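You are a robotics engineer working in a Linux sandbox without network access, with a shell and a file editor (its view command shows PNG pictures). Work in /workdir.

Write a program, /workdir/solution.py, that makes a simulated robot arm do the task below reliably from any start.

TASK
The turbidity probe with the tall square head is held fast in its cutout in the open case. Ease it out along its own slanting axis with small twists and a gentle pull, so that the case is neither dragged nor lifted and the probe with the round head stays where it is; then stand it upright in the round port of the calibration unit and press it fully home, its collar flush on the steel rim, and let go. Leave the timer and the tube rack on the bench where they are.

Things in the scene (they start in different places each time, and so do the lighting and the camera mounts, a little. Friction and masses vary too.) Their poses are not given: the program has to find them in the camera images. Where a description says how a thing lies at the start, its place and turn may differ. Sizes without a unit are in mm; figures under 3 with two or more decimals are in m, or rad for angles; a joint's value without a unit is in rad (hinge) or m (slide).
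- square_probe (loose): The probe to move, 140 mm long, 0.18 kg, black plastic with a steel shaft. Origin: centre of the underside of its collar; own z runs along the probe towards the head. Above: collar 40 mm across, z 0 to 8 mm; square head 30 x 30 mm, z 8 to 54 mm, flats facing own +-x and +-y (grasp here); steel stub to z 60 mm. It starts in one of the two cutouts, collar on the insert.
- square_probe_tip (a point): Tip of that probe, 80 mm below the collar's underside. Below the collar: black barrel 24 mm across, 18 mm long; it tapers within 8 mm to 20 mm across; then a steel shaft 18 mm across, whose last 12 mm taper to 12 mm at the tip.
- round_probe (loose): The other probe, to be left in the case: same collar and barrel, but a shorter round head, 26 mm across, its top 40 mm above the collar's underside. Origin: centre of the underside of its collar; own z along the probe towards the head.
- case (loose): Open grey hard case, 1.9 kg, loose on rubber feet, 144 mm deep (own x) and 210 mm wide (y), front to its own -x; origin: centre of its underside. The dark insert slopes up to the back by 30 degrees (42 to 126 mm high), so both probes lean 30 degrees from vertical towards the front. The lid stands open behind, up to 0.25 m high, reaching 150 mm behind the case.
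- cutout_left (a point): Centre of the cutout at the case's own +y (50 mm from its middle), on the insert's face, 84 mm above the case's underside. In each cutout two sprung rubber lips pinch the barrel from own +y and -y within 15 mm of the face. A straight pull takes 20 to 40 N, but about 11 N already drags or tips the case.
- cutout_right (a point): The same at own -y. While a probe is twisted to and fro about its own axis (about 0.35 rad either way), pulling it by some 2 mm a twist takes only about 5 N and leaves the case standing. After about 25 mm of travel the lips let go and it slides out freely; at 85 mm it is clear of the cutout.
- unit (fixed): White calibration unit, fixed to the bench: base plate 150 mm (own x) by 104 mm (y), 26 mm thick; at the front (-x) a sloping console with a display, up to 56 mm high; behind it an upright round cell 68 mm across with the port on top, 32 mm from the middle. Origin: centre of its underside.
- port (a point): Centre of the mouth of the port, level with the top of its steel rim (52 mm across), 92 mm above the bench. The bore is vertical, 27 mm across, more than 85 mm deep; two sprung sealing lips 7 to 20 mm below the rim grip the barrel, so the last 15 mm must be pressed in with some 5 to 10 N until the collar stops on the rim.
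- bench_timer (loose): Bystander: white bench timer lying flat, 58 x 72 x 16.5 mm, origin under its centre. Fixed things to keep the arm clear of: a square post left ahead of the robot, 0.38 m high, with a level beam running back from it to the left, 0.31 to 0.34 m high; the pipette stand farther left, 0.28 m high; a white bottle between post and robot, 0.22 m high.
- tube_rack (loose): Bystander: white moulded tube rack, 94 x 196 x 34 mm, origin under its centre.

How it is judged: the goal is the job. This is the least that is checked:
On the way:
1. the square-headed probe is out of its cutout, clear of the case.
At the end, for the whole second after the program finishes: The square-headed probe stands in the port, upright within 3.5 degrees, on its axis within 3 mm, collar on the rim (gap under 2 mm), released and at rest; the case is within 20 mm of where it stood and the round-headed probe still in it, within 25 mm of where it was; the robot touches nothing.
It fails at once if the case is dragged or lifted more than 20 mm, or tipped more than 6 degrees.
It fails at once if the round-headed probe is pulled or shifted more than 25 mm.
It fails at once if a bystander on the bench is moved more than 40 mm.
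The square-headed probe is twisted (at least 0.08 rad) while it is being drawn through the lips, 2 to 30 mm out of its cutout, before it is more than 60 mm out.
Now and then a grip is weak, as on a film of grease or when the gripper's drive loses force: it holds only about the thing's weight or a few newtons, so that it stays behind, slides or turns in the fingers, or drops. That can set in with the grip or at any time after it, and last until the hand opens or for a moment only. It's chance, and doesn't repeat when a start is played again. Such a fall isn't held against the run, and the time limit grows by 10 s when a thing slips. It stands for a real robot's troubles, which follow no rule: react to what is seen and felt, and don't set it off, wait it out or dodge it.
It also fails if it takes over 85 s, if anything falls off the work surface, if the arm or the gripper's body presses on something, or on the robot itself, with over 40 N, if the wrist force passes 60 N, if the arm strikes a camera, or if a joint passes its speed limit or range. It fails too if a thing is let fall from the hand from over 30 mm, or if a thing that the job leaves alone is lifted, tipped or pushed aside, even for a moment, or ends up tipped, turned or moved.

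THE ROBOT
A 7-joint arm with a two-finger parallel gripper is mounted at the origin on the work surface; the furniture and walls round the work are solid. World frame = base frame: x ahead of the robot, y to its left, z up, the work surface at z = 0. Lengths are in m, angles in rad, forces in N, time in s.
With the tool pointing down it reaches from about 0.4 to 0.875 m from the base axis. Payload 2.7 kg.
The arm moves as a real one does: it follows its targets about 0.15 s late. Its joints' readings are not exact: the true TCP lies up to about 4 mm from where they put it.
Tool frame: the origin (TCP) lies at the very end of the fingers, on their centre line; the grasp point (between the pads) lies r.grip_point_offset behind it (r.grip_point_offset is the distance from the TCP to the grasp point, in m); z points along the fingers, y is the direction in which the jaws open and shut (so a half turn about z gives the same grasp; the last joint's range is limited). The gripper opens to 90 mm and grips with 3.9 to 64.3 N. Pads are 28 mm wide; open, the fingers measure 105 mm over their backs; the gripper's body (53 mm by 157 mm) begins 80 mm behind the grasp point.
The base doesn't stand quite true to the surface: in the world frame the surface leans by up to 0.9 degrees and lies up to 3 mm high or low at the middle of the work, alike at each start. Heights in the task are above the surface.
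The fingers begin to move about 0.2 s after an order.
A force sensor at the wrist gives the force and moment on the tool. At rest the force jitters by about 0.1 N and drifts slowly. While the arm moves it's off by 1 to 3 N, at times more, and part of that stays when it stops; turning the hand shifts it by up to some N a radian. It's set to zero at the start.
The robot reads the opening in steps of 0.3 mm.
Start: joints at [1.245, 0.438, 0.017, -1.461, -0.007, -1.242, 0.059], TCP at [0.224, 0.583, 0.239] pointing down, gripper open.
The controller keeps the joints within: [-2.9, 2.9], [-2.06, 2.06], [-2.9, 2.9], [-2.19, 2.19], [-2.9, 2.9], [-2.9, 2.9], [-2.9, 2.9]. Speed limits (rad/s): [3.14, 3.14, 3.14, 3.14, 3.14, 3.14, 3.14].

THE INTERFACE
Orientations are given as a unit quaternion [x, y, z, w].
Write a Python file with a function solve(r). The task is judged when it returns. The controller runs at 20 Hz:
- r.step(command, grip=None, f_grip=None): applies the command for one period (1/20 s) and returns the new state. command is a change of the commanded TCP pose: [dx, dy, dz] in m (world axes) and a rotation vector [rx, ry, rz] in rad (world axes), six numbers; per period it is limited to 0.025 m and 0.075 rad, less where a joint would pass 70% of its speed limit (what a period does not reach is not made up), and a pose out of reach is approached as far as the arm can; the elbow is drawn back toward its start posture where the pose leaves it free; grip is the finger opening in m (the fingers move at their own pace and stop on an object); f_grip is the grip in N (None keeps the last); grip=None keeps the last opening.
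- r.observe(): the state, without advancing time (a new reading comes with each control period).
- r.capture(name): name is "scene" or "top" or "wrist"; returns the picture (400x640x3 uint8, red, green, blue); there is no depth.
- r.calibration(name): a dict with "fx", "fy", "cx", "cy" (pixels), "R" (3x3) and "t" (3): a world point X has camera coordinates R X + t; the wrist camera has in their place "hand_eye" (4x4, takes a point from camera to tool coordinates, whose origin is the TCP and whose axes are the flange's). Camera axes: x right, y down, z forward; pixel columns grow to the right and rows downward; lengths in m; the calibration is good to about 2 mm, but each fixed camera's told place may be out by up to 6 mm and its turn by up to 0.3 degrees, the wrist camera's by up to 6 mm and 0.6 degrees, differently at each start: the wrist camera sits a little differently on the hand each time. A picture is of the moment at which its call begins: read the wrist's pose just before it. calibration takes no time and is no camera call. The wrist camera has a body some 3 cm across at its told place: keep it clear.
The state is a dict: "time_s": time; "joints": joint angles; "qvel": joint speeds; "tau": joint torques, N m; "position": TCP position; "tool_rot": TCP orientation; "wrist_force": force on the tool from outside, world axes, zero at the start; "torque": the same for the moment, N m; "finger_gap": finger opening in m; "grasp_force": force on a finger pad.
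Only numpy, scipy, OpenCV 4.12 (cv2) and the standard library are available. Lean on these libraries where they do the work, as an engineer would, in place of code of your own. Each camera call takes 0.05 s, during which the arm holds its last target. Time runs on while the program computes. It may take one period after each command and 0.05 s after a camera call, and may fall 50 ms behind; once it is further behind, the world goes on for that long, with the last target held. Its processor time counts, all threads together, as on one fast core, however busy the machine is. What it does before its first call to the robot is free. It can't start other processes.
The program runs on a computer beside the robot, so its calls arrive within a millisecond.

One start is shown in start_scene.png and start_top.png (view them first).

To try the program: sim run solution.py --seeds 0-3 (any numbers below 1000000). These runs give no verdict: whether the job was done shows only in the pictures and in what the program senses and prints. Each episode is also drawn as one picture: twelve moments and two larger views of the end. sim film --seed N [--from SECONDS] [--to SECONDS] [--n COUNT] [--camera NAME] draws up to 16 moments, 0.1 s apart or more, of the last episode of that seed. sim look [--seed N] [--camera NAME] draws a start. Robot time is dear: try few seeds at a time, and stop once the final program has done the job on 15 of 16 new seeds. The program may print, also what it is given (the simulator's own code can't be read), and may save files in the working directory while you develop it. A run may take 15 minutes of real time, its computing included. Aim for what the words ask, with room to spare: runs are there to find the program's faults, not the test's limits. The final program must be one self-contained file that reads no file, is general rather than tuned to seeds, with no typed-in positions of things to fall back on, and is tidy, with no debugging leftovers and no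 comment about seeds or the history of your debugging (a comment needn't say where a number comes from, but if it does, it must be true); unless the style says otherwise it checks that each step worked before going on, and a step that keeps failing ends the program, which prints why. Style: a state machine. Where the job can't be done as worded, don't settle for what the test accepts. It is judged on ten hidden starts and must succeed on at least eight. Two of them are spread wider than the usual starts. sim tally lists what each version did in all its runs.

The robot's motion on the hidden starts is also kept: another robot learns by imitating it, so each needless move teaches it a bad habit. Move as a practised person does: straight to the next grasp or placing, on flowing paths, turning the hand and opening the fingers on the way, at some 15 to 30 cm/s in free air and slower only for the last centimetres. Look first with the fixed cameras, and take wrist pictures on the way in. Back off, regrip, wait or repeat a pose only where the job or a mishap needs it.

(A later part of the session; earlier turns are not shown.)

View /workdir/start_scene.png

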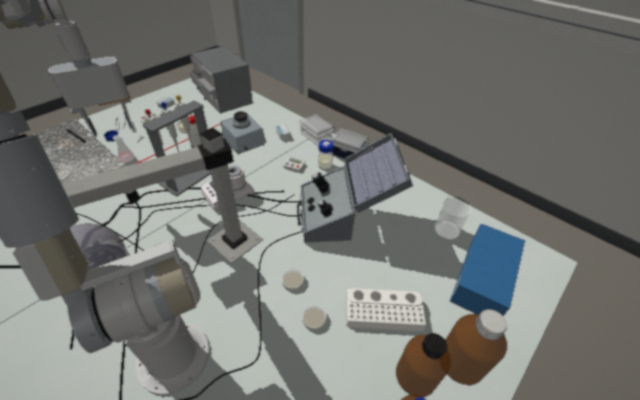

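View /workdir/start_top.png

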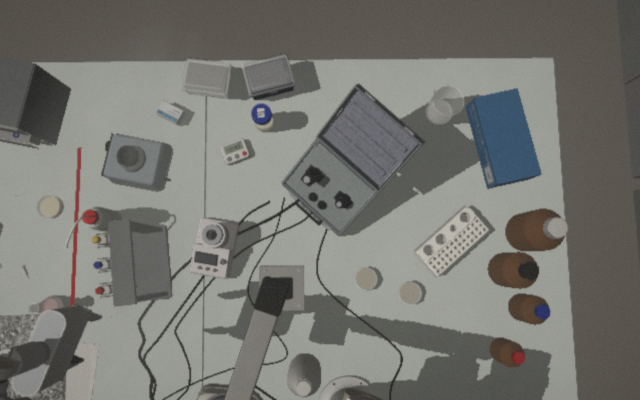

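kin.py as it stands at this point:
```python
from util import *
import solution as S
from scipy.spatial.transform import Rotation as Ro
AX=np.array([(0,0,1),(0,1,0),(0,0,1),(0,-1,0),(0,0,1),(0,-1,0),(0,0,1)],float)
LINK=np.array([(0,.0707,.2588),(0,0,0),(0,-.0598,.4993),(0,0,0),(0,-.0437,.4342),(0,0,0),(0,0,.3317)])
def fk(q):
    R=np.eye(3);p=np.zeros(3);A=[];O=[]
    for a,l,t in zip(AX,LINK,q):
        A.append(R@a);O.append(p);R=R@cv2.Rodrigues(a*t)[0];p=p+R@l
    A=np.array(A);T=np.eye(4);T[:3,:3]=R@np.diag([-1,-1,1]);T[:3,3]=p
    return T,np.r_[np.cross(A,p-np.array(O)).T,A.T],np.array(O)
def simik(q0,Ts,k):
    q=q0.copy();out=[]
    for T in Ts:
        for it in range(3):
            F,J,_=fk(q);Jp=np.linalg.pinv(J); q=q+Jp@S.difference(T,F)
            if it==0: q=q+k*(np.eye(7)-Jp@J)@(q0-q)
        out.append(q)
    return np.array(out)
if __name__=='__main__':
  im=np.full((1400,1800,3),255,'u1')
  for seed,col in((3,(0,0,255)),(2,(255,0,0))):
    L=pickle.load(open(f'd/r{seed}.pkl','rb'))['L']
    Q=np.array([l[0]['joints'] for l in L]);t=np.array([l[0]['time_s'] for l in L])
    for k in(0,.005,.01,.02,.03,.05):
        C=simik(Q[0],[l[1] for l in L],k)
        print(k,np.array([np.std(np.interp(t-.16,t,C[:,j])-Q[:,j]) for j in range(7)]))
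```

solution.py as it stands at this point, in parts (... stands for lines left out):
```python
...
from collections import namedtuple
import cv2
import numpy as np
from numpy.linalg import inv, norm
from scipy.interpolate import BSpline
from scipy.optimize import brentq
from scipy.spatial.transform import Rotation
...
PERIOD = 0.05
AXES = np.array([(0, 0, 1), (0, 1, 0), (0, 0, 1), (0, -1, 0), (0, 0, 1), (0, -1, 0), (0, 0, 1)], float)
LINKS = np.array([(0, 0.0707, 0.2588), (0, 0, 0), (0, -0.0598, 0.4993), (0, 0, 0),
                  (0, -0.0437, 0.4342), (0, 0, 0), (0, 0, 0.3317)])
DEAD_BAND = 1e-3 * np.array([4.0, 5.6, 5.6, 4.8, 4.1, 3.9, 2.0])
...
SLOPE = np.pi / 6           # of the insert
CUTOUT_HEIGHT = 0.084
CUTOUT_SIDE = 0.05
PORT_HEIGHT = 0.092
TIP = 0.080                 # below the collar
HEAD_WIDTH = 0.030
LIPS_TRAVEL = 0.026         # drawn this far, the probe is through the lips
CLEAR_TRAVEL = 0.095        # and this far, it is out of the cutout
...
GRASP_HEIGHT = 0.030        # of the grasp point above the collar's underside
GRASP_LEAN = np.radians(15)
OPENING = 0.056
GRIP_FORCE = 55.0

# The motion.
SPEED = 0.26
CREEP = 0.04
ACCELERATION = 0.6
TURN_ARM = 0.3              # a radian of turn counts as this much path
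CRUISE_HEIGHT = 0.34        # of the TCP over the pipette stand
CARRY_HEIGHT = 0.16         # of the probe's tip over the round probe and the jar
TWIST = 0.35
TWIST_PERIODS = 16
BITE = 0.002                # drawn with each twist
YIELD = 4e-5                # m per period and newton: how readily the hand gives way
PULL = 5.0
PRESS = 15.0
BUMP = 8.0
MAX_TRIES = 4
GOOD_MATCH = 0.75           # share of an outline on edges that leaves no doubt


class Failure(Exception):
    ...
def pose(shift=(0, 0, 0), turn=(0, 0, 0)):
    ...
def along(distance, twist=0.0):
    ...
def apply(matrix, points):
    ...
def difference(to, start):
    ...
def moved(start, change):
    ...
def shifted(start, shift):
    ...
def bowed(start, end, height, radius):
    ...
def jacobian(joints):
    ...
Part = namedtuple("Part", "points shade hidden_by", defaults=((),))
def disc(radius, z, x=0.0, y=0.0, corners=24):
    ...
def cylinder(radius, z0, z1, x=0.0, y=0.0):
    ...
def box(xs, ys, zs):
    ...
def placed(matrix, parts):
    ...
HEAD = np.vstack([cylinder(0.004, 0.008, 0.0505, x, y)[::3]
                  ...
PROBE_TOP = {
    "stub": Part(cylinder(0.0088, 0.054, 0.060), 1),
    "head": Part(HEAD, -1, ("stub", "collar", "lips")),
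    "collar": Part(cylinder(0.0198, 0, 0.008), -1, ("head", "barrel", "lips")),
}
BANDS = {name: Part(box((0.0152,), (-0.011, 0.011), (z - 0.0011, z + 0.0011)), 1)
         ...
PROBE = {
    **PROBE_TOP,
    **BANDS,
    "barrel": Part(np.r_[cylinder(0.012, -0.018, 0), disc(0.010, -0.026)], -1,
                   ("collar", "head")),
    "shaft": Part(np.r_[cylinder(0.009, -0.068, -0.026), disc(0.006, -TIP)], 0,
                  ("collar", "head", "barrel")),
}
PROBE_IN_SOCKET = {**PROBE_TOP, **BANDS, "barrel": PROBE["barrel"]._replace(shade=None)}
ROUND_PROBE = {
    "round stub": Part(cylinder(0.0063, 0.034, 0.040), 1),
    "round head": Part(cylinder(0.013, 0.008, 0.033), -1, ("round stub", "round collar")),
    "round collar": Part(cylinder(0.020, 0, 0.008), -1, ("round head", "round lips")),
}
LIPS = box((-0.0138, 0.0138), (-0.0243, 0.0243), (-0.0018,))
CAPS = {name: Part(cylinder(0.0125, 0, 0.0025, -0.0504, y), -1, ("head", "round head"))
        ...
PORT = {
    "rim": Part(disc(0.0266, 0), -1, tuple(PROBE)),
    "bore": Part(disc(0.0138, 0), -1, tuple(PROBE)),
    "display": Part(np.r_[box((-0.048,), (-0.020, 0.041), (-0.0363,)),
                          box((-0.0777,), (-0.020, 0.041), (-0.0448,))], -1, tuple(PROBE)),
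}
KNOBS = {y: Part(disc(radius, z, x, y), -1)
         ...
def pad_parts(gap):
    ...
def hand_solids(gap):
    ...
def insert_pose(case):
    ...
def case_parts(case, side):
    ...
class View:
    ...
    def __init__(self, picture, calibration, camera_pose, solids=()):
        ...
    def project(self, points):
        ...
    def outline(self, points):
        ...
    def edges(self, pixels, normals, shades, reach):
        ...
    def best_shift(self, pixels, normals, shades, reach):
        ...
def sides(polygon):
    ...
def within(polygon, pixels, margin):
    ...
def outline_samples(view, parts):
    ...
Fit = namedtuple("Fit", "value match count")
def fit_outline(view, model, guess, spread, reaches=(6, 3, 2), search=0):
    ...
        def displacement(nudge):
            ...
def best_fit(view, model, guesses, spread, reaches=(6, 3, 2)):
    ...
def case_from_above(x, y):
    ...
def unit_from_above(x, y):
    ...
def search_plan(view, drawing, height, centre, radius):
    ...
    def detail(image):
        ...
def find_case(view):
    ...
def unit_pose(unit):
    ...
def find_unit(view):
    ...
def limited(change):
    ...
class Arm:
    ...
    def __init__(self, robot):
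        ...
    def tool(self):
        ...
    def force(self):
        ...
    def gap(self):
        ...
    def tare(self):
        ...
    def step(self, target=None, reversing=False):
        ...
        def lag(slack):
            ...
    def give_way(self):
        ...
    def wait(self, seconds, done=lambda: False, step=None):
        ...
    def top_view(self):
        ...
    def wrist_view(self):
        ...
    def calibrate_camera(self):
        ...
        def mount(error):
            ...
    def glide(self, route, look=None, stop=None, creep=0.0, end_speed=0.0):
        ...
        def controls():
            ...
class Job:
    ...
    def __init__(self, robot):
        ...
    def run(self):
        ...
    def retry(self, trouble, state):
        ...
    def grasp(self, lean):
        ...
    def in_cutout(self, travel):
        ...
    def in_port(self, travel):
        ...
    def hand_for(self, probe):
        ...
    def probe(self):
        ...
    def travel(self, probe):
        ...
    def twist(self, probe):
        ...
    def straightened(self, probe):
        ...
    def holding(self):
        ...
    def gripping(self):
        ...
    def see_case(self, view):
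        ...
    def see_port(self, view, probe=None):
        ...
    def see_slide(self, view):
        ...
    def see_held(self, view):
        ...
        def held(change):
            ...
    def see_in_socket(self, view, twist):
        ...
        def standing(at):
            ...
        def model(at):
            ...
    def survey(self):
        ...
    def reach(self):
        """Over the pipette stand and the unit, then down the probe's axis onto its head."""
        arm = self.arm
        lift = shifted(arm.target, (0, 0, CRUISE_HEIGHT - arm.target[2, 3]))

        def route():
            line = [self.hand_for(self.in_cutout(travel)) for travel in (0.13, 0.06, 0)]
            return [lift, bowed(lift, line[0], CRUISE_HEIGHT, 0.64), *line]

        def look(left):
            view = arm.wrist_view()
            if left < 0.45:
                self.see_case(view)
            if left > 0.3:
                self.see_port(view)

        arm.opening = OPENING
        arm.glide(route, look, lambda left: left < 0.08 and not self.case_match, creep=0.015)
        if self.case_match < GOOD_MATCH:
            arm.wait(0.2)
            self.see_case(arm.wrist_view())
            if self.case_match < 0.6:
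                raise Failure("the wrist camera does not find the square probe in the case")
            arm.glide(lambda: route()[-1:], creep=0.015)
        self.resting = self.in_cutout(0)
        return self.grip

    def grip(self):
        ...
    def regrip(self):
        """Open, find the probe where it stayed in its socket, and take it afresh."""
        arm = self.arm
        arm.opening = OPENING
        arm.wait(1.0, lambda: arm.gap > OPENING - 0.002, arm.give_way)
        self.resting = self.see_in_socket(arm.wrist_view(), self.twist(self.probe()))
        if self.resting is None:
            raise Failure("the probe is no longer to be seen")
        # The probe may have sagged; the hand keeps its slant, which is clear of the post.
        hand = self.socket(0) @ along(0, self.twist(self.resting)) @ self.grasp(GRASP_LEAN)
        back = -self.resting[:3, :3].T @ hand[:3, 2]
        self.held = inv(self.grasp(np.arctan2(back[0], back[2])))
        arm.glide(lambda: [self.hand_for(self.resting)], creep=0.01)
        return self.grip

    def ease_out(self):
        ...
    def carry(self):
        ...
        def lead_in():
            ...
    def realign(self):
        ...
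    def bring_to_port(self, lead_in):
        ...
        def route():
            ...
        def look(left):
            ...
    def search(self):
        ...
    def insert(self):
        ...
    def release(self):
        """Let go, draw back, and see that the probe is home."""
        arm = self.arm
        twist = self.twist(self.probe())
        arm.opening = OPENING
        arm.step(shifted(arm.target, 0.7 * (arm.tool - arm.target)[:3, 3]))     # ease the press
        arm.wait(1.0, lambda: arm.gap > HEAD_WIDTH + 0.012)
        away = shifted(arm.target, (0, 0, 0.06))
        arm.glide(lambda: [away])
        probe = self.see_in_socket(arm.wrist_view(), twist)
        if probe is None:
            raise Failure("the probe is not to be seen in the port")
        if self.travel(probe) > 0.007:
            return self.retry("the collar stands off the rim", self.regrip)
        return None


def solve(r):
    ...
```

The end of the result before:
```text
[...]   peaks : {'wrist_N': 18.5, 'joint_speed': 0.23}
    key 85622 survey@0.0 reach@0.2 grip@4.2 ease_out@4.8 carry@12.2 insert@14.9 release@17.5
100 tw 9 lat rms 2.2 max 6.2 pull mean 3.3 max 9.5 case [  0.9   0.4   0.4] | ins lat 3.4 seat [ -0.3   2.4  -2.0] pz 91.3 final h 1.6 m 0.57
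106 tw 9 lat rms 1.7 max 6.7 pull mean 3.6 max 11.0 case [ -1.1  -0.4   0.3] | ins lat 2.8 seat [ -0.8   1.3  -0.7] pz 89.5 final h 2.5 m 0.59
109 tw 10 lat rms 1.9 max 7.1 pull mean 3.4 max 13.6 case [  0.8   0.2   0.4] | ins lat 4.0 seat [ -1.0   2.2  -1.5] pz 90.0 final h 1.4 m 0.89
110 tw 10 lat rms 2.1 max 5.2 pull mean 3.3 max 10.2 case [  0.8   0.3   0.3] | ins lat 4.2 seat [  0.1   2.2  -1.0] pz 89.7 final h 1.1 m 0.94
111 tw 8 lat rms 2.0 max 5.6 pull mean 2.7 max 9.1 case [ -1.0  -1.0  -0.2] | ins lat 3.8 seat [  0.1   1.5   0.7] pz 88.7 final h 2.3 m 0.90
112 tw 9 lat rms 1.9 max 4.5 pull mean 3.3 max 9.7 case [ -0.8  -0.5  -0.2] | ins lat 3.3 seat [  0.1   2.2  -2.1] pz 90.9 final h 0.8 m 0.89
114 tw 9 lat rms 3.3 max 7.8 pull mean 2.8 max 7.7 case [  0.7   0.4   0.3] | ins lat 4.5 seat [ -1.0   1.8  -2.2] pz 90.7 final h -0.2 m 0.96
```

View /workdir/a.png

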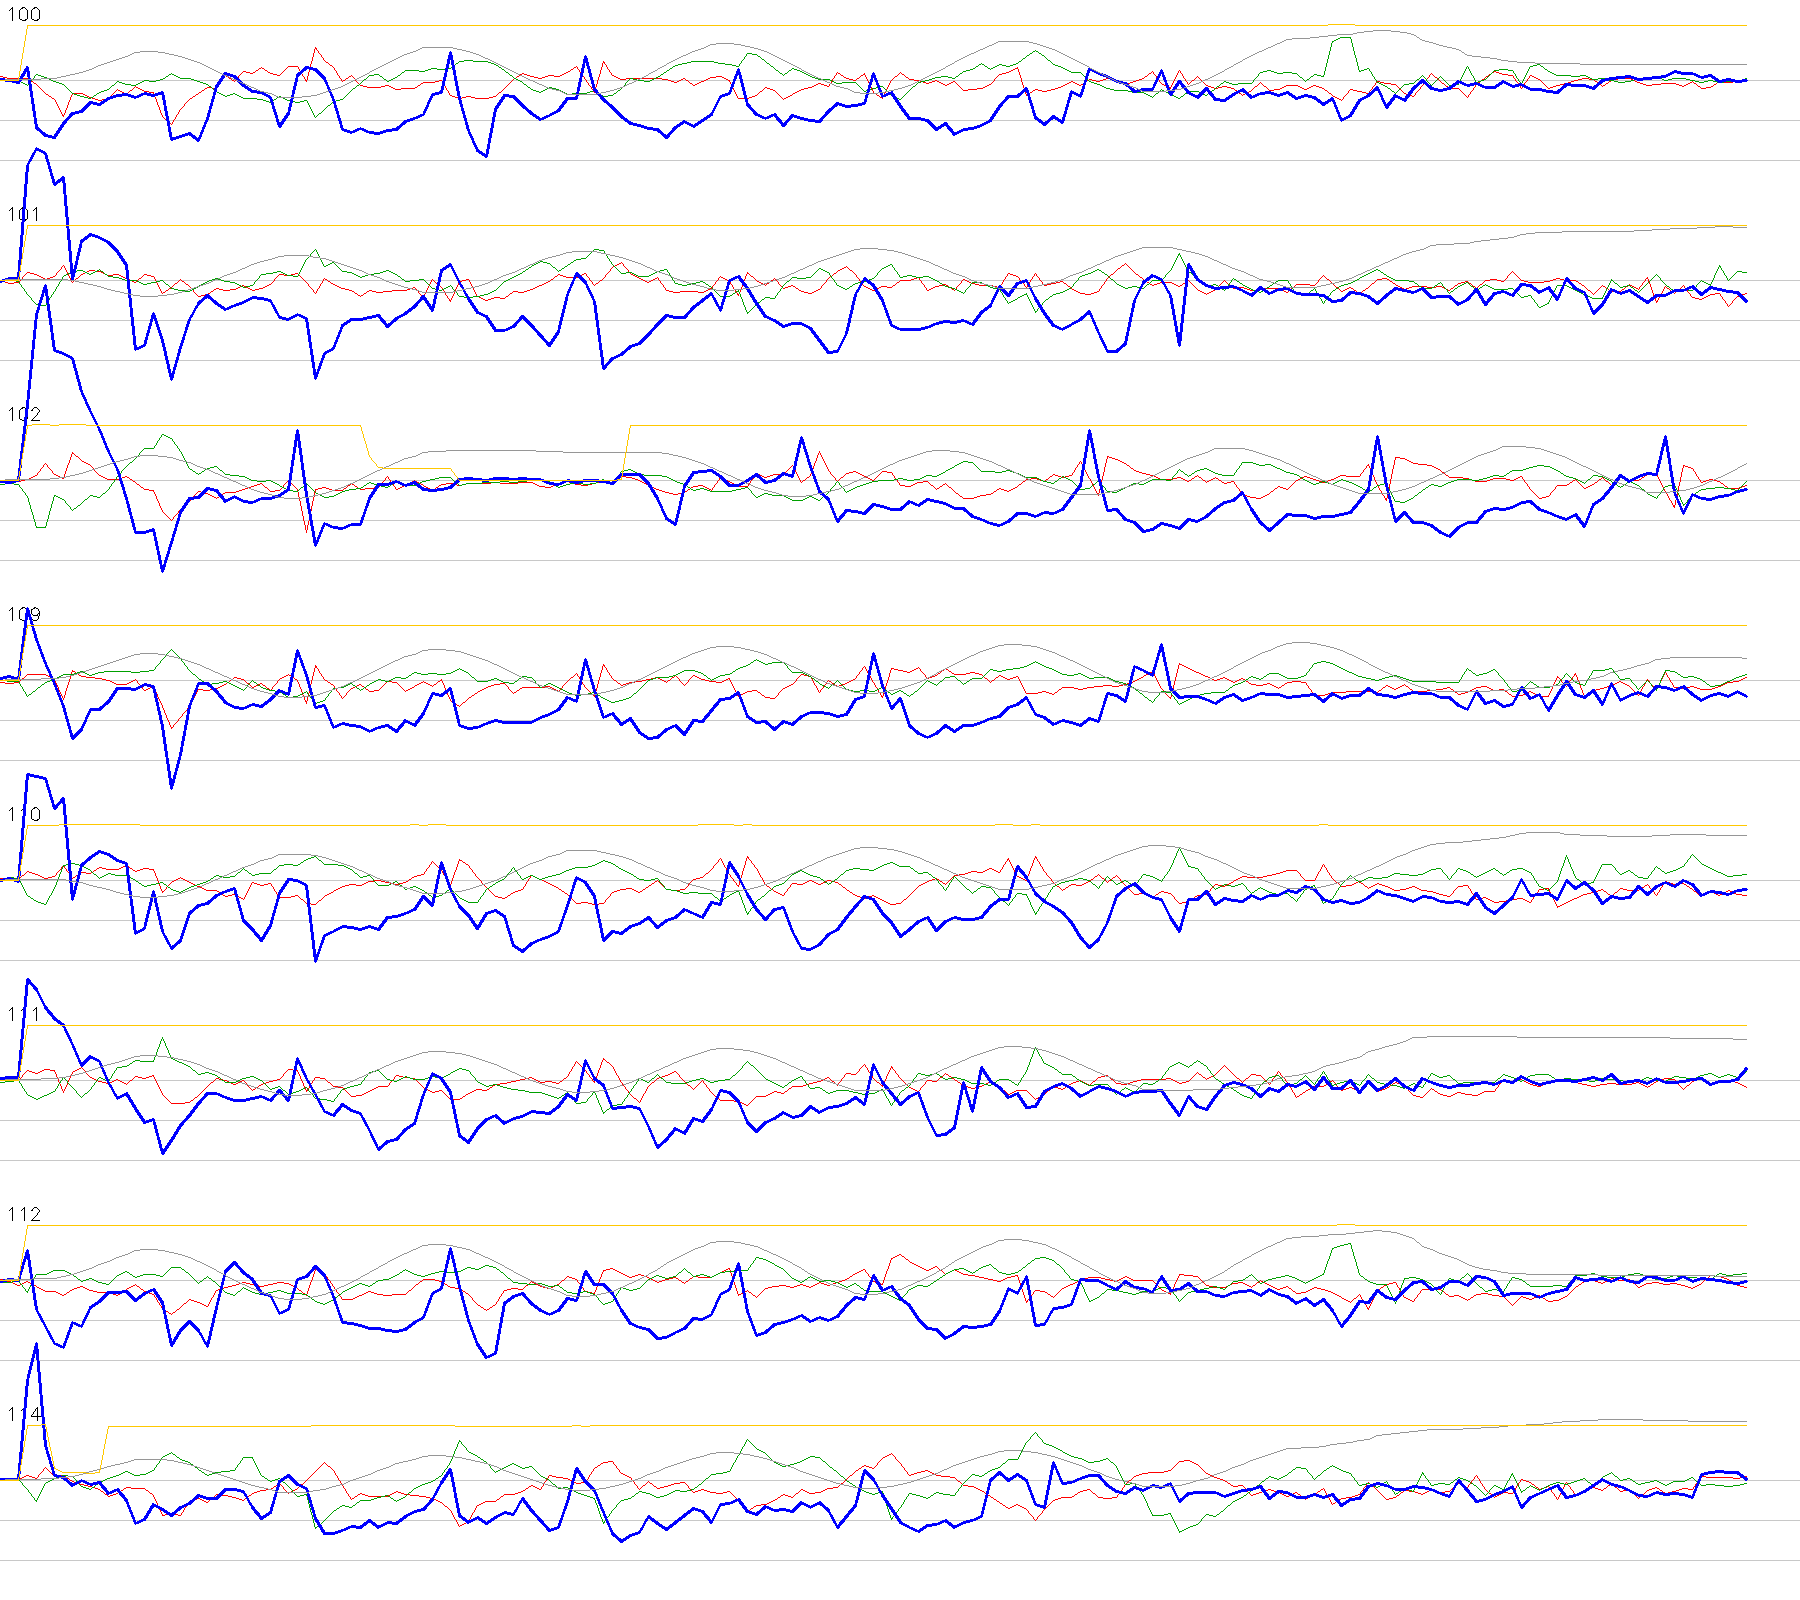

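```bash
cd /workdir; python3 - <<'E'
s=open('solution.py').read()
def rep(a,b):
    global s
    assert s.count(a)==1,a
    s=s.replace(a,b)
rep("PULL = 5.0","PULL = 4.5")
rep("""        self.resting = self.in_cutout(0)
""","""        self.port[2] = PORT_HEIGHT + self.case[2] - CUTOUT_HEIGHT   # both stand on the same bench
        self.resting = self.in_cutout(0)
""")
rep("""        arm.glide(lambda: [away])
""","""        arm.glide(lambda: [away])
        arm.wait(0.2)
""")
rep("""            raise Failure("the probe is no longer to be seen")""","""            raise Failure("the probe has fallen, and stands in neither its cutout nor the port")""")
rep("""        arm.glide(lambda: [self.hand_for(self.resting)], creep=0.01)
""","""        goal = self.hand_for(self.resting)
        far = norm((goal - arm.target)[:3, 3]) > 0.04
        arm.glide(lambda: [goal @ along(-0.06), goal @ along(-0.03), goal] if far else [goal],
                  creep=0.01)
""")
open('solution.py','w').write(s)
E
cat > mock.py <<'E'
from kin import *
q0=np.array([1.245, 0.438, 0.017, -1.461, -0.007, -1.242, 0.059]);mask=np.array([0,1,1,1,1,1,0])
class R:
    grip_point_offset=.0115
    def __init__(s): s.q=q0.copy(); s.T=fk(s.q)[0]; s.log=[]; s.ph='reach'
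    def calibration(s,n): return {'hand_eye':np.eye(4)}
    def observe(s): return dict(position=s.T[:3,3],tool_rot=Ro.from_matrix(s.T[:3,:3]).as_quat(),joints=s.q,qvel=0*s.q,wrist_force=np.zeros(3),finger_gap=.03,grasp_force=55,time_s=0)
    def step(s,c,**k):
        s.T=S.moved(s.T,c); p=s.q
        F,J,O=fk(s.q);Jp=np.linalg.pinv(J);s.q=s.q+Jp@S.difference(s.T,F)+.025*(np.eye(7)-Jp@J)@((q0-s.q)*mask)
        s.log.append((s.ph,s.T,s.q,O,abs(s.q-p).max()*20)); return s.observe()
def dbox(P,lo,hi): return np.linalg.norm(np.maximum(0,np.maximum(np.array(lo)-P,P-np.array(hi))),axis=-1)
def obst(P): return np.minimum(dbox(P,(.303,.14,0),(.345,.183,.383)),dbox(P,(.28,.135,.29),(.355,.20,.36))).min(),dbox(P,(.30,.462,0),(.485,.56,.283)).min()
body=np.array([(0,y,z) for y in(-.052,0,.052) for z in(-.1,-.13,-.16,-.19)])
def run(case,side,port):
    r=R();j=S.Job(r);j.case=np.r_[case[:2],.083,case[2],0,0];j.side=side;j.port=np.r_[port,.09];j.case_match=1
    j.arm.wrist_view=lambda:None;j.see_case=j.see_held=lambda *a:None;j.see_slide=lambda *a:True
    j.see_port=lambda *a:setattr(j,'port_seen',True)
    j.reach();r.ph='twist';j.ease_out();r.ph='carry';j.carry();r.ph='ins';j.arm.glide(lambda:[j.hand_for(j.in_port(0))])
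    out=[]
    for ph,T,q,O,v in r.log:
        a=[np.array(obst(S.apply(T,body)))-.027,np.array(obst(S.apply(T,[(.084,.006,-.179)])))-.02,np.array(obst(S.apply(T,[(0,y,z) for y in(-.035,.035) for z in(0,-.05)])))-.014,
           np.array(obst(S.apply(T,[(0,0,z) for z in(-.2,-.25)])))-.045,np.array(obst(O[5][None]))-.075,np.array(obst(np.linspace(O[4],O[5],2)))-.06]
        a=np.array(a);out.append((a[:,0].min(),a[:,1].min(),2.19-abs(q[3]),2.9-abs(q[[0,2,4,5,6]]).max(),-v,a[:,0].argmin(),a[:,1].argmin()))
    out=np.array(out);i=out[:,:5].argmin(0)
    return out[:,:5].min(0),[r.log[k][0] for k in i[:3]],out[i[0],5],out[i[1],6]
np.set_printoptions(precision=3)
for case,side,port in[((.566,.034,-.686),-1,(.40,.356)),((.56,.02,-.6),-1,(.397,.38)),((.53,.0,-.7),-1,(.38,.40)),((.52,.02,-.6),-1,(.40,.27)),((.53,-.03,-.9),-1,(.45,.22)),((.53,.06,-.3),1,(.45,.42)),((.53,.08,-.4),-1,(.62,.42)),((.53,0,-.3),1,(.65,.25)),((.67,.14,-1.25),1,(.5,.41)),((.67,-.03,-1.25),-1,(.35,.36)),((.54,.14,-1.2),1,(.6,.4)),((.54,.14,-.3),1,(.6,.4)),((.68,0,-.2),-1,(.66,.4))]:
    print(case,side,port,*run(np.array(case),side,port))
E
python3 mock.py
```

```text
(0.566, 0.034, -0.686) -1 (0.4, 0.356) [ 0.05   0.018  0.122  1.496 -1.009] ['reach', 'reach', 'twist'] 0.0 2.0
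(0.56, 0.02, -0.6) -1 (0.397, 0.38) [ 0.053  0.018  0.102  1.499 -1.043] ['reach', 'reach', 'carry'] 3.0 2.0
(0.53, 0.0, -0.7) -1 (0.38, 0.4) [ 0.032  0.013  0.037  1.496 -1.037] ['reach', 'ins', 'twist'] 0.0 0.0
(0.52, 0.02, -0.6) -1 (0.4, 0.27) [-0.002  0.019  0.015  1.497 -1.139] ['ins', 'reach', 'twist'] 0.0 2.0
(0.53, -0.03, -0.9) -1 (0.45, 0.22) [ 0.031  0.018  0.04   1.301 -1.091] ['carry', 'reach', 'twist'] 0.0 2.0
(0.53, 0.06, -0.3) 1 (0.45, 0.42) [ 0.025  0.002  0.144  1.499 -1.118] ['carry', 'ins', 'carry'] 0.0 2.0
(0.53, 0.08, -0.4) -1 (0.62, 0.42) [ 0.019  0.019  0.052  1.432 -1.168] ['reach', 'reach', 'twist'] 3.0 2.0
(0.53, 0, -0.3) 1 (0.65, 0.25) [ 0.04   0.019  0.118  1.494 -1.395] ['twist', 'reach', 'carry'] 4.0 2.0
(0.67, 0.14, -1.25) 1 (0.5, 0.41) [ 0.153  0.018  0.654  0.8   -1.237] ['twist', 'reach', 'ins'] 5.0 2.0
(0.67, -0.03, -1.25) -1 (0.35, 0.36) [ 0.045  0.016  0.286  1.039 -1.14 ] ['carry', 'reach', 'ins'] 0.0 2.0
(0.54, 0.14, -1.2) 1 (0.6, 0.4) [ 0.106  0.014  0.466  0.729 -1.313] ['twist', 'reach', 'twist'] 4.0 2.0
(0.54, 0.14, -0.3) 1 (0.6, 0.4) [ 0.025  0.012  0.227  1.468 -1.455] ['carry', 'reach', 'carry'] 0.0 2.0
(0.68, 0, -0.2) -1 (0.66, 0.4) [ 0.15   0.015  0.391  1.391 -1.211] ['ins', 'reach', 'carry'] 5.0 2.0
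```

```bash
cd /workdir; sed -i 's/^CRUISE_HEIGHT = 0.34 /CRUISE_HEIGHT = 0.37 /' solution.py; python3 mock.py | cut -c1-130 | head -5; awk 'length>100{print FILENAME": "FNR}' solution.py; python3 -m pyflakes solution.py 2>&1 | head; cat solution.py
```

```text
(0.566, 0.034, -0.686) -1 (0.4, 0.356) [ 0.052  0.025  0.121  1.432 -1.008] ['reach', 'reach', 'twist'] 0.0 2.0
(0.56, 0.02, -0.6) -1 (0.397, 0.38) [ 0.055  0.025  0.105  1.435 -1.041] ['reach', 'reach', 'twist'] 3.0 2.0
(0.53, 0.0, -0.7) -1 (0.38, 0.4) [ 0.035  0.013  0.037  1.432 -1.036] ['reach', 'ins', 'twist'] 0.0 0.0
(0.52, 0.02, -0.6) -1 (0.4, 0.27) [-0.002  0.025  0.015  1.433 -1.138] ['ins', 'reach', 'twist'] 0.0 2.0
(0.53, -0.03, -0.9) -1 (0.45, 0.22) [ 0.031  0.025  0.039  1.301 -1.09 ] ['carry', 'reach', 'twist'] 0.0 2.0
solution.py: 18
solution.py: 171
"""Ease the square-headed probe out of its case and seat it in the calibration unit.

The top camera finds the case and the port.  The wrist camera, checked against the finger pads,
refines both on the way in and watches the probe in the fingers.  Every contact is made under
the wrist force sensor.  Poses are 4x4 matrices; units are m, rad, N and s.
"""
from collections import namedtuple

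import cv2
import numpy as np
from numpy.linalg import inv, norm
from scipy.interpolate import BSpline
from scipy.optimize import brentq
from scipy.spatial.transform import Rotation

# The arm: joint axes, the link after each joint, and how far friction holds each joint back.
PERIOD = 0.05
AXES = np.array([(0, 0, 1), (0, 1, 0), (0, 0, 1), (0, -1, 0), (0, 0, 1), (0, -1, 0), (0, 0, 1)], float)
LINKS = np.array([(0, 0.0707, 0.2588), (0, 0, 0), (0, -0.0598, 0.4993), (0, 0, 0),
                  (0, -0.0437, 0.4342), (0, 0, 0), (0, 0, 0.3317)])
DEAD_BAND = 1e-3 * np.array([4.0, 5.6, 5.6, 4.8, 4.1, 3.9, 2.0])

# The things.
SLOPE = np.pi / 6           # of the insert
CUTOUT_HEIGHT = 0.084
CUTOUT_SIDE = 0.05
PORT_HEIGHT = 0.092
TIP = 0.080                 # below the collar
HEAD_WIDTH = 0.030
LIPS_TRAVEL = 0.026         # drawn this far, the probe is through the lips
CLEAR_TRAVEL = 0.095        # and this far, it is out of the cutout

# The grasp.  The hand leans less than the probe, which keeps the wrist away from the post.
GRASP_HEIGHT = 0.030        # of the grasp point above the collar's underside
GRASP_LEAN = np.radians(15)
OPENING = 0.056
GRIP_FORCE = 55.0

# The motion.
SPEED = 0.26
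CREEP = 0.04
ACCELERATION = 0.6
TURN_ARM = 0.3              # a radian of turn counts as this much path
CRUISE_HEIGHT = 0.37        # of the TCP over the pipette stand
CARRY_HEIGHT = 0.16         # of the probe's tip over the round probe and the jar
TWIST = 0.35
TWIST_PERIODS = 16
BITE = 0.002                # drawn with each twist
YIELD = 4e-5                # m per period and newton: how readily the hand gives way
PULL = 4.5
PRESS = 15.0
BUMP = 8.0
MAX_TRIES = 4
GOOD_MATCH = 0.75           # share of an outline on edges that leaves no doubt


class Failure(Exception):
    """The job cannot go on; the message says why."""


# ---------------------------------------------------------------------------------- geometry

def pose(shift=(0, 0, 0), turn=(0, 0, 0)):
    matrix = np.eye(4)
    matrix[:3, :3] = cv2.Rodrigues(np.array(turn, float))[0]
    matrix[:3, 3] = shift
    return matrix


def along(distance, twist=0.0):
    """A screw motion on a frame's own z axis."""
    return pose((0, 0, distance), (0, 0, twist))


def apply(matrix, points):
    return np.asarray(points) @ matrix[:3, :3].T + matrix[:3, 3]


def difference(to, start):
    """Shift and rotation vector, in world axes, that lead from one pose to another."""
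    turn = Rotation.from_matrix(to[:3, :3] @ start[:3, :3].T).as_rotvec()
    return np.r_[to[:3, 3] - start[:3, 3], turn]


def moved(start, change):
    """The pose that lies a `difference` away from start."""
    matrix = pose(start[:3, 3] + change[:3], change[3:])
    matrix[:3, :3] = matrix[:3, :3] @ start[:3, :3]
    return matrix


def shifted(start, shift):
    return pose(shift) @ start


def bowed(start, end, height, radius):
    """A pose halfway between two and at least `radius` from the base, to curve round the post."""
    middle = moved(start, difference(end, start) / 2)
    middle[:2, 3] *= max(1.0, radius / norm(middle[:2, 3]))
    middle[2, 3] = height
    return middle


def jacobian(joints):
    turn, place, axes, origins = np.eye(3), np.zeros(3), [], []
    for axis, link, angle in zip(AXES, LINKS, joints):
        axes.append(turn @ axis)
        origins.append(place)
        turn = turn @ cv2.Rodrigues(axis * angle)[0]
        place = place + turn @ link
    return np.r_[np.cross(axes, place - origins).T, np.transpose(axes)]


# ---------------------------------------------------------------------------------- outlines

# A convex solid.  Its outline is darker inside (shade -1), brighter (+1), either (0) or not
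# used (None), and does not show where it falls within the parts named in hidden_by.
Part = namedtuple("Part", "points shade hidden_by", defaults=((),))


def disc(radius, z, x=0.0, y=0.0, corners=24):
    angle = np.linspace(0, 2 * np.pi, corners, endpoint=False)
    return np.c_[x + radius * np.cos(angle), y + radius * np.sin(angle), np.full(corners, z)]


def cylinder(radius, z0, z1, x=0.0, y=0.0):
    return np.r_[disc(radius, z0, x, y), disc(radius, z1, x, y)]


def box(xs, ys, zs):
    return np.array([(x, y, z) for x in xs for y in ys for z in zs], float)


def placed(matrix, parts):
    return {name: part._replace(points=apply(matrix, part.points)) for name, part in parts.items()}


HEAD = np.vstack([cylinder(0.004, 0.008, 0.0505, x, y)[::3]
                  for x in (-0.011, 0.011) for y in (-0.011, 0.011)])
PROBE_TOP = {
    "stub": Part(cylinder(0.0088, 0.054, 0.060), 1),
    "head": Part(HEAD, -1, ("stub", "collar", "lips")),
    "collar": Part(cylinder(0.0198, 0, 0.008), -1, ("head", "barrel", "lips")),
}
BANDS = {name: Part(box((0.0152,), (-0.011, 0.011), (z - 0.0011, z + 0.0011)), 1)
         for name, z in (("lower band", 0.016), ("upper band", 0.046))}
PROBE = {
    **PROBE_TOP,
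    **BANDS,
    "barrel": Part(np.r_[cylinder(0.012, -0.018, 0), disc(0.010, -0.026)], -1,
                   ("collar", "head")),
    "shaft": Part(np.r_[cylinder(0.009, -0.068, -0.026), disc(0.006, -TIP)], 0,
                  ("collar", "head", "barrel")),
}
PROBE_IN_SOCKET = {**PROBE_TOP, **BANDS, "barrel": PROBE["barrel"]._replace(shade=None)}
ROUND_PROBE = {
    "round stub": Part(cylinder(0.0063, 0.034, 0.040), 1),
    "round head": Part(cylinder(0.013, 0.008, 0.033), -1, ("round stub", "round collar")),
    "round collar": Part(cylinder(0.020, 0, 0.008), -1, ("round head", "round lips")),
}
LIPS = box((-0.0138, 0.0138), (-0.0243, 0.0243), (-0.0018,))
CAPS = {name: Part(cylinder(0.0125, 0, 0.0025, -0.0504, y), -1, ("head", "round head"))
        for name, y in (("left cap", 0.016), ("right cap", -0.016))}
PORT = {
    "rim": Part(disc(0.0266, 0), -1, tuple(PROBE)),
    "bore": Part(disc(0.0138, 0), -1, tuple(PROBE)),
    "display": Part(np.r_[box((-0.048,), (-0.020, 0.041), (-0.0363,)),
                          box((-0.0777,), (-0.020, 0.041), (-0.0448,))], -1, tuple(PROBE)),
}
KNOBS = {y: Part(disc(radius, z, x, y), -1)
         for radius, x, y, z in ((0.0082, -0.0643, -0.034, -0.040), (0.0052, -0.089, -0.016, -0.049),
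                                 (0.0052, -0.089, 0.004, -0.049), (0.0052, -0.089, 0.024, -0.049))}


def pad_parts(gap):
    return {side: Part(box((-0.01275, 0.01275),
                           (side * (gap / 2 - 0.0004), side * (gap / 2 + 0.0028)),
                           (-0.002, -0.050)), -1) for side in (-1, 1)}


def hand_solids(gap):
    """The fingers and the gripper's body, which hide what is behind them."""
    fingers = [np.r_[box((-0.014, 0.014), (side * gap / 2, side * (gap / 2 + 0.008)), (0,)),
                     box((-0.014, 0.014), (side * gap / 2, side * (gap / 2 + 0.022)), (-0.08,))]
               for side in (-1, 1)]
    return fingers + [box((-0.027, 0.027), (-0.08, 0.08), (-0.104, -0.14))]


def insert_pose(case):
    """The insert's face, z along the probes, from the case's (x, y, z, yaw, roll, pitch)."""
    return (pose(case[:3], (0, 0, case[3])) @ pose(turn=(case[4], case[5], 0))
            @ pose(turn=(0, -SLOPE, 0)))


def case_parts(case, side):
    """The insert with both probes, the square one in the cutout on `side`."""
    face = insert_pose(case)
    own, other = (face @ pose((0, s * CUTOUT_SIDE, 0)) for s in (side, -side))
    return {
        **placed(face, CAPS),
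        **placed(own, {"lips": Part(LIPS, -1, ("collar", "head")), **PROBE_TOP}),
        **placed(other, {"round lips": Part(LIPS, -1, ("round collar", "round head", "head")),
                         **ROUND_PROBE}),
    }


# ---------------------------------------------------------------------------------- vision

class View:
    """A picture with the camera that took it."""

    def __init__(self, picture, calibration, camera_pose, solids=()):
        gray = cv2.cvtColor(picture, cv2.COLOR_RGB2GRAY).astype(np.float32)
        self.gray = cv2.GaussianBlur(gray + 25, (0, 0), 0.7)
        intrinsic = np.array([[calibration["fx"], 0, calibration["cx"]],
                              [0, calibration["fy"], calibration["cy"]], [0, 0, 1]])
        self.projection = intrinsic @ inv(camera_pose)[:3]
        self.eye = camera_pose[:3, 3]
        self.blind = [self.outline(points)[1] for points in solids]

    def project(self, points):
        pixels = points @ self.projection[:, :3].T + self.projection[:, 3]
        return pixels[:, :2] / pixels[:, 2:]

    def outline(self, points):
        """The indices and pixels of the points on a convex solid's outline."""
        pixels = self.project(points)
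        index = cv2.convexHull(pixels.astype(np.float32), returnPoints=False)[:, 0]
        return index, pixels[index]

    def edges(self, pixels, normals, shades, reach):
        """How far along each normal the best edge lies, and whether there is one."""
        offsets = np.arange(-reach - 1, reach + 1.01, 0.5)
        grid = (pixels[:, None] + offsets[:, None] * normals[:, None]).astype(np.float32)
        profile = cv2.remap(self.gray, grid, None, cv2.INTER_LINEAR, None, cv2.BORDER_REPLICATE)
        slope = profile[:, 2:] - profile[:, :-2]
        slope = np.where(shades[:, None], -shades[:, None] * slope, np.abs(slope))
        inner, offsets = slope[:, 1:-1], offsets[2:-2]
        score = np.where((inner >= slope[:, :-2]) & (inner > slope[:, 2:]), inner, 0)
        score = score / profile[:, 2:-2] * np.exp(-0.5 * (offsets / reach) ** 2)
        row, best = np.arange(len(score)), score.argmax(1)
        before, peak, after = (slope[row, best + k] for k in range(3))
        fraction = 0.25 * (before - after) / np.minimum(before - 2 * peak + after, -1e-6)
        return offsets[best] + fraction, score[row, best] > 0.045

    def best_shift(self, pixels, normals, shades, reach):
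        """The shift, up to `reach` pixels, that lays an outline best on the picture's edges."""
        shifts = np.mgrid[-reach:reach + 1, -reach:reach + 1].reshape(2, -1).T
        inner, outer = (cv2.remap(self.gray, (shifts[:, None] + at).astype(np.float32), None,
                                  cv2.INTER_LINEAR, None, cv2.BORDER_REPLICATE)
                        for at in (pixels - normals, pixels + normals))
        contrast = (inner - outer) / (inner + outer)
        contrast = np.where(shades, shades * contrast, np.abs(contrast))
        return shifts[np.sqrt(np.maximum(contrast, 0)).sum(1).argmax()]


def sides(polygon):
    """Lengths and outward normals of a convex polygon's sides."""
    side = np.roll(polygon, -1, 0) - polygon
    length = norm(side, axis=1) + 1e-9
    return length, np.c_[side[:, 1], -side[:, 0]] / length[:, None]


def within(polygon, pixels, margin):
    normals = sides(polygon)[1]
    return (pixels @ normals.T - (normals * polygon).sum(1)).max(1) < margin


def outline_samples(view, parts):
    """For each part: name, weights of its points in each visible sample, pixels, normals."""
    outlines = {name: view.outline(part.points) for name, part in parts.items()}
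    for name, part in parts.items():
        if part.shade is None:
            continue
        index, polygon = outlines[name]
        length, normals = sides(polygon)
        run = np.r_[0, np.cumsum(length)]
        marks = np.arange(1, run[-1], max(2.5, run[-1] / 80))
        side = np.searchsorted(run, marks) - 1
        share = (marks - run[side]) / length[side]
        weights = np.zeros((len(marks), len(part.points)))
        weights[np.arange(len(marks)), index[side]] = 1 - share
        weights[np.arange(len(marks)), np.roll(index, -1)[side]] += share
        pixels = view.project(weights @ part.points)
        shown = ((pixels > 4) & (pixels < np.array(view.gray.shape[::-1]) - 5)).all(1)
        for cover in view.blind + [outlines[n][1] for n in part.hidden_by if n in outlines]:
            shown &= ~within(cover, pixels, 1.5)
        if shown.any():
            yield name, weights[shown], pixels[shown], normals[side][shown]


Fit = namedtuple("Fit", "value match count")


def fit_outline(view, model, guess, spread, reaches=(6, 3, 2), search=0):
    """Fit the parameters of model(parameters) -> parts to the picture's edges.

    Robust Gauss-Newton, with edges sought within each of `reaches` pixels in turn, the first time
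    round the outline's best shift within `search` pixels.  `spread` is the standard deviation of
    the guess.  Gives the parameters, and the share and number of outline samples on an edge.
    """
    guess, spread = np.array(guess, float), np.array(spread, float)
    scaled, unit = np.zeros(len(guess)), np.eye(len(guess))
    for reach in reaches:
        value = guess + scaled * spread
        parts = model(value)
        samples = list(outline_samples(view, parts))
        if not samples:
            return Fit(guess, 0.0, 0)
        pixels, normals = (np.vstack([sample[k] for sample in samples]) for k in (2, 3))
        shades = np.concatenate([[parts[name].shade] * len(at) for name, _, at, _ in samples])

        def displacement(nudge):
            nudged = model(value + nudge)
            points = np.vstack([weights @ nudged[name].points for name, weights, _, _ in samples])
            return ((view.project(points) - pixels) * normals).sum(1)

        shift = view.best_shift(pixels, normals, shades, search) if search else np.zeros(2)
        errors, found = view.edges(pixels + shift, normals, shades, reach)
        errors = (errors + normals @ shift)[found]
        slopes = 1e3 * np.transpose([displacement(1e-3 * s) for s in np.diag(spread)])[found]
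        misses, search = errors - normals[found] @ shift, 0
        for power in (1, 1, 1, 2, 2, 2):
            weight = (1 + (misses / (0.25 * reach)) ** 2) ** -power
            step = np.linalg.solve(slopes.T @ (slopes * weight[:, None]) + unit,
                                   slopes.T @ (weight * errors) - scaled)
            misses = errors - slopes @ step
        scaled += step
    count = int(np.sum(np.abs(misses) < 1))
    return Fit(guess + scaled * spread, count / len(pixels), count)
< truncated lines 338-577 >
...diag(np.array([0.01, 0.01, 0.002]) ** -2)
        self.socket = self.in_cutout    # the hole that the probe is in, or was in last
        self.resting = None             # the probe's pose when it is not held
        self.tries = {}

    def run(self):
        state = self.survey
        while state is not None:
            state = state()

    def retry(self, trouble, state):
        """Go to a recovery state, unless the same trouble keeps coming back."""
        self.tries[trouble] = self.tries.get(trouble, 0) + 1
        if self.tries[trouble] > MAX_TRIES:
            raise Failure(f"{trouble}, again and again")
        print(f"{self.arm.state['time_s']:.1f} s: {trouble}")
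        return state

    # What is known.

    def grasp(self, lean):
        """The tool in the probe's frame, leaning by so much about the line of the jaws."""
        return (along(GRASP_HEIGHT) @ pose(turn=(0, lean, 0)) @ pose(turn=(np.pi, 0, 0))
                @ along(self.grip_point_offset))

    def in_cutout(self, travel):
        """The probe's pose when drawn from its cutout by so much."""
        return insert_pose(self.case) @ pose((0, self.side * CUTOUT_SIDE, travel))

    def in_port(self, travel):
        """The probe's pose with its collar so far above the rim, and the jaws in line with the
        base, where the gripper's body is clear of both the post and the pipette stand."""
        yaw = np.arctan2(self.port[1], self.port[0]) - np.pi / 2
        return pose(self.port, (0, 0, yaw)) @ along(travel)

    def hand_for(self, probe):
        return probe @ inv(self.held)

    def probe(self):
        return self.arm.tool @ self.held

    def travel(self, probe):
        return (inv(self.socket(0)) @ probe)[2, 3]

    def twist(self, probe):
        local = inv(self.socket(0)) @ probe
        return np.arctan2(local[1, 0], local[0, 0])

    def straightened(self, probe):
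        """The probe's pose, a little nearer to lying along its socket."""
        pivot = self.socket(0)
        turn = 0.07 * np.cross(probe[:3, 2], pivot[:3, 2])
        return pose(pivot[:3, 3], turn) @ shifted(probe, -pivot[:3, 3])

    def holding(self):
        return HEAD_WIDTH - 0.004 < self.arm.gap < 1.45 * HEAD_WIDTH

    def gripping(self):
        """The pads lie flat on the head and press as ordered."""
        return (abs(self.arm.gap - HEAD_WIDTH) < 0.003
                and self.arm.state["grasp_force"] > GRIP_FORCE / 2)

    # What is seen.

    def see_case(self, view):
        """Refine the case's pose.  A picture blurred by speed serves until a sharp one comes."""
        fit = fit_outline(view, lambda case: case_parts(case, self.side),
                          np.r_[self.case[:4], 0, 0], (0.006, 0.006, 0.003, 0.03, 0.004, 0.004),
                          (3, 3, 2), search=5 if self.case_match else 14)
        if fit.match > 0.45 and fit.count > 65:
            self.case, self.case_match = fit.value, fit.match

    def see_port(self, view, probe=None):
        """Cross this line of sight to the port with the earlier ones.  One that shows the probe
        as well counts for more, since the camera's errors are then the same for both."""
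        cover = {} if probe is None else {name: part._replace(shade=None)
                                          for name, part in placed(probe, PROBE).items()}
        fit = fit_outline(view, lambda unit: {**placed(unit_pose(unit), PORT), **cover},
                          (*self.port, self.unit_yaw), (0.008, 0.008, 0.001, 0.03), (3, 3, 2),
                          search=14)
        if fit.match > 0.6 and fit.count > 45:
            port, self.unit_yaw = fit.value[:3], fit.value[3]
            ray = (port - view.eye) / norm(port - view.eye)
            weight = (np.eye(3) - np.outer(ray, ray)) / (0.004 if probe is None else 0.001) ** 2
            self.port_weight += weight
            self.port = self.port + np.linalg.solve(self.port_weight, weight @ (port - self.port))
            self.port_seen = probe is not None

    def see_slide(self, view):
        """Follow the probe by its stub and bands while a socket keeps it from swinging."""
        probe, marks = self.probe(), {"stub": PROBE["stub"], **BANDS}
        fit = best_fit(view, lambda shift: placed(probe @ pose(shift), marks),
                       [(0, 0, slide / 1000) for slide in (0, -4, 4, -8, 8, -12, -16, -20)],
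                       (0.0005, 0.001, 0.003), (4, 2, 2))
        if fit.match > 0.5:
            self.held = self.held @ along(fit.value[2])
        return fit.match > 0.5

    def see_held(self, view):
        """Measure how the free probe has slid or swung in the fingers."""
        tool = self.arm.tool

        def held(change):
            return (self.held @ along(GRASP_HEIGHT) @ pose(change[:3], (*change[3:], 0))
                    @ along(-GRASP_HEIGHT))

        guesses = [(0, 0, slide, 0, tilt) for slide in (0, -0.008, -0.016)
                   for tilt in (0, 0.2, 0.4, -0.2)]
        fit = best_fit(view, lambda change: placed(tool @ held(change), PROBE), guesses,
                       (0.001, 0.0003, 0.004, 0.005, 0.05), (6, 3, 2))
        if fit.match > 0.6:
            self.held = held(fit.value)

    def see_in_socket(self, view, twist):
        """The pose of the probe that stands loose in its socket, or None if it is not there."""

        def standing(at):
            return self.socket(0) @ pose((*at[4:], 0), (*at[2:4], 0)) @ along(at[0], at[1])

        def model(at):
            return placed(standing(at), PROBE_IN_SOCKET)

        guesses = [(travel, turn, 0, 0, 0, 0) for turn in (twist, 0)
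                   for travel in (0, 0.007, 0.014, 0.021)]
        fit = best_fit(view, model, guesses, (0.004, 0.1, 0.005, 0.01, 0.001, 0.002), (8, 4, 2))
        if fit.match < GOOD_MATCH and self.socket == self.in_cutout:
            # Clear of the lips, it sags against the cutout's front edge.
            guesses = [(travel, twist, 0, -sag, -0.002, 0)
                       for travel in (0.021, 0.014, 0.028, 0.04) for sag in (0.35, 0.15, 0.5)]
            sagged = best_fit(view, model, guesses, (0.005, 0.15, 0.06, 0.1, 0.002, 0.002),
                              (10, 6, 4, 3, 2))
            fit = max(fit, sagged, key=lambda fit: fit.match)
        return standing(fit.value) if fit.match > 0.55 and fit.count > 50 else None

    # The states.

    def survey(self):
        top = self.arm.top_view()
        self.arm.calibrate_camera()
        self.case, self.side = find_case(top)
        *port, self.unit_yaw = find_unit(top)
        self.port = np.array(port)
        return self.reach

    def reach(self):
        """Over the pipette stand and the unit, then down the probe's axis onto its head."""
        arm = self.arm
        lift = shifted(arm.target, (0, 0, CRUISE_HEIGHT - arm.target[2, 3]))

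        def route():
            line = [self.hand_for(self.in_cutout(travel)) for travel in (0.13, 0.06, 0)]
            return [lift, bowed(lift, line[0], CRUISE_HEIGHT, 0.64), *line]

        def look(left):
            view = arm.wrist_view()
            if left < 0.45:
                self.see_case(view)
            if left > 0.3:
                self.see_port(view)

        arm.opening = OPENING
        arm.glide(route, look, lambda left: left < 0.08 and not self.case_match, creep=0.015)
        if self.case_match < GOOD_MATCH:
            arm.wait(0.2)
            self.see_case(arm.wrist_view())
            if self.case_match < 0.6:
                raise Failure("the wrist camera does not find the square probe in the case")
            arm.glide(lambda: route()[-1:], creep=0.015)
        self.port[2] = PORT_HEIGHT + self.case[2] - CUTOUT_HEIGHT   # both stand on the same bench
        self.resting = self.in_cutout(0)
        return self.grip

    def grip(self):
        """Close on the head; the arm settles while the fingers get under way."""
        arm = self.arm
        arm.opening = 0.0
        arm.wait(0.3)
        arm.tare()
        arm.wait(0.8, self.gripping, arm.give_way)
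        offset = (inv(self.probe()) @ self.resting)[:3, 3]
        self.held = self.held @ pose(offset * (1, 0, 1))    # sideways, the pads centre the head
        if not (self.gripping() and self.see_slide(arm.wrist_view())):
            return self.retry("the fingers have no firm hold on the head", self.regrip)
        return self.ease_out if self.socket == self.in_cutout else self.insert

    def regrip(self):
        """Open, find the probe where it stayed in its socket, and take it afresh."""
        arm = self.arm
        arm.opening = OPENING
        arm.wait(1.0, lambda: arm.gap > OPENING - 0.002, arm.give_way)
        self.resting = self.see_in_socket(arm.wrist_view(), self.twist(self.probe()))
        if self.resting is None:
            raise Failure("the probe has fallen, and stands in neither its cutout nor the port")
        # The probe may have sagged; the hand keeps its slant, which is clear of the post.
        hand = self.socket(0) @ along(0, self.twist(self.resting)) @ self.grasp(GRASP_LEAN)
        back = -self.resting[:3, :3].T @ hand[:3, 2]
        self.held = inv(self.grasp(np.arctan2(back[0], back[2])))
        goal = self.hand_for(self.resting)
        far = norm((goal - arm.target)[:3, 3]) > 0.04
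        arm.glide(lambda: [goal @ along(-0.06), goal @ along(-0.03), goal] if far else [goal],
                  creep=0.01)
        return self.grip

    def ease_out(self):
        """Twist to and fro, drawing a little with each twist and holding the pull gentle."""
        arm = self.arm
        axis, taken = self.in_cutout(0)[:3, 2], inv(self.held)
        for count in range(30):
            twist = self.twist(arm.target @ self.held)
            swing = (-TWIST if twist > 0 else TWIST) - twist
            periods = round(TWIST_PERIODS * np.sqrt(abs(swing) / (2 * TWIST)))
            # The hand yields to the pull, so it is sent that much further.  The first twists
            # take up the strain of closing, and draw less.
            bite = min(1, count / 2) * (BITE + YIELD * PULL * TWIST_PERIODS)
            pulls = []
            for turn in np.diff(np.cos(np.linspace(np.pi, 0, periods + 1))) * swing / 2:
                pulls.append(-arm.force @ axis)
                draw = bite * abs(turn) / (2 * TWIST) + YIELD * min(pulls[-1] + PULL, 0)
                probe = self.straightened(arm.target @ self.held) @ along(0, turn)
                arm.step(shifted(self.hand_for(probe), YIELD * arm.force + draw * axis),
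                         reversing=True)
            seen = self.see_slide(arm.wrist_view())
            if not (seen and self.gripping()) or (taken @ self.held)[2, 3] < -0.004:
                return self.retry("the head slipped in the fingers", self.regrip)
            beyond = self.travel(self.probe()) - LIPS_TRAVEL
            if beyond > 0 or (beyond > -0.005 and count > 1 and np.mean(pulls) < 0.6 * PULL):
                return self.carry
        raise Failure("the probe does not come out of its cutout")

    def carry(self):
        """Straight out of the cutout, then over to the port, standing the probe up on the way."""
        arm = self.arm
        axis, drawn = self.in_cutout(0)[:3, 2], self.travel(arm.target @ self.held)
        out = [shifted(arm.target, (travel - drawn) * axis) for travel in (0.075, 0.145)]

        def lead_in():
            above = self.hand_for(self.in_port(CARRY_HEIGHT - PORT_HEIGHT + TIP))
            return [*out, bowed(out[1], above, above[2, 3], 0.58), above]

        return self.bring_to_port(lead_in)

    def realign(self):
        """Lift the tip off the rim and come down again, looking afresh."""
        up = shifted(self.arm.target, (0, 0, 0.05))
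        return self.bring_to_port(lambda: [up])

    def bring_to_port(self, lead_in):
        """Go by lead_in() to where the tip is just above the port, watching both."""
        arm = self.arm
        self.port_seen = False

        def route():
            return [*lead_in(), *(self.hand_for(self.in_port(TIP + h)) for h in (0.035, 0.012))]

        def look(left):
            view = arm.wrist_view()
            if self.travel(self.probe()) > CLEAR_TRAVEL or left < 0.25:
                self.see_held(view)
            if left < 0.12:
                self.see_port(view, self.probe())

        if not arm.glide(route, look, lambda left: not self.holding(), creep=0.015,
                         end_speed=CREEP):
            return self.retry("the probe slipped out of the fingers", self.search)
        self.socket = self.in_port
        if not self.port_seen:
            return self.retry("the wrist camera did not see the port", self.realign)
        arm.tare()
        return self.insert

    def search(self):
        self.socket = min((self.in_cutout, self.in_port),
                          key=lambda socket: norm((socket(0.05) - self.probe())[:3, 3]))
        return self.regrip

    def insert(self):
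        """Down the bore, giving way sideways, and press until the collar stops on the rim."""
        arm = self.arm
        heights = [np.inf] * 2
        for count in range(1, 160):
            if count % 7 == 0:
                self.see_slide(arm.wrist_view())
            push, height = arm.force[2], self.travel(self.probe())
            heights.append(height)
            if not self.holding():
                return self.retry("the probe slipped out of the fingers", self.search)
            if push > BUMP and height > 0.03:
                return self.retry("the probe caught on the port's rim", self.realign)
            if push > PRESS and heights[-3] - height < 0.0004:
                return self.release
            if height < -0.03:
                break
            speed = CREEP if height > TIP - 0.002 else np.clip(2.5 * height - 0.01, 0.015, 0.08)
            speed *= np.clip((PRESS + 3 - push) / 8, -1, 1)
            probe = self.straightened(arm.target @ self.held)
            arm.step(shifted(self.hand_for(probe), (*(YIELD * arm.force[:2]), -PERIOD * speed)))
        return self.retry("the collar did not come to a stop on the rim", self.regrip)

    def release(self):
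        """Let go, draw back, and see that the probe is home."""
        arm = self.arm
        twist = self.twist(self.probe())
        arm.opening = OPENING
        arm.step(shifted(arm.target, 0.7 * (arm.tool - arm.target)[:3, 3]))     # ease the press
        arm.wait(1.0, lambda: arm.gap > HEAD_WIDTH + 0.012)
        away = shifted(arm.target, (0, 0, 0.06))
        arm.glide(lambda: [away])
        arm.wait(0.2)
        probe = self.see_in_socket(arm.wrist_view(), twist)
        if probe is None:
            raise Failure("the probe is not to be seen in the port")
        if self.travel(probe) > 0.007:
            return self.retry("the collar stands off the rim", self.regrip)
        return None


def solve(r):
    try:
        Job(r).run()
    except Failure as failure:
        print(f"Stopped: {failure}.")
```

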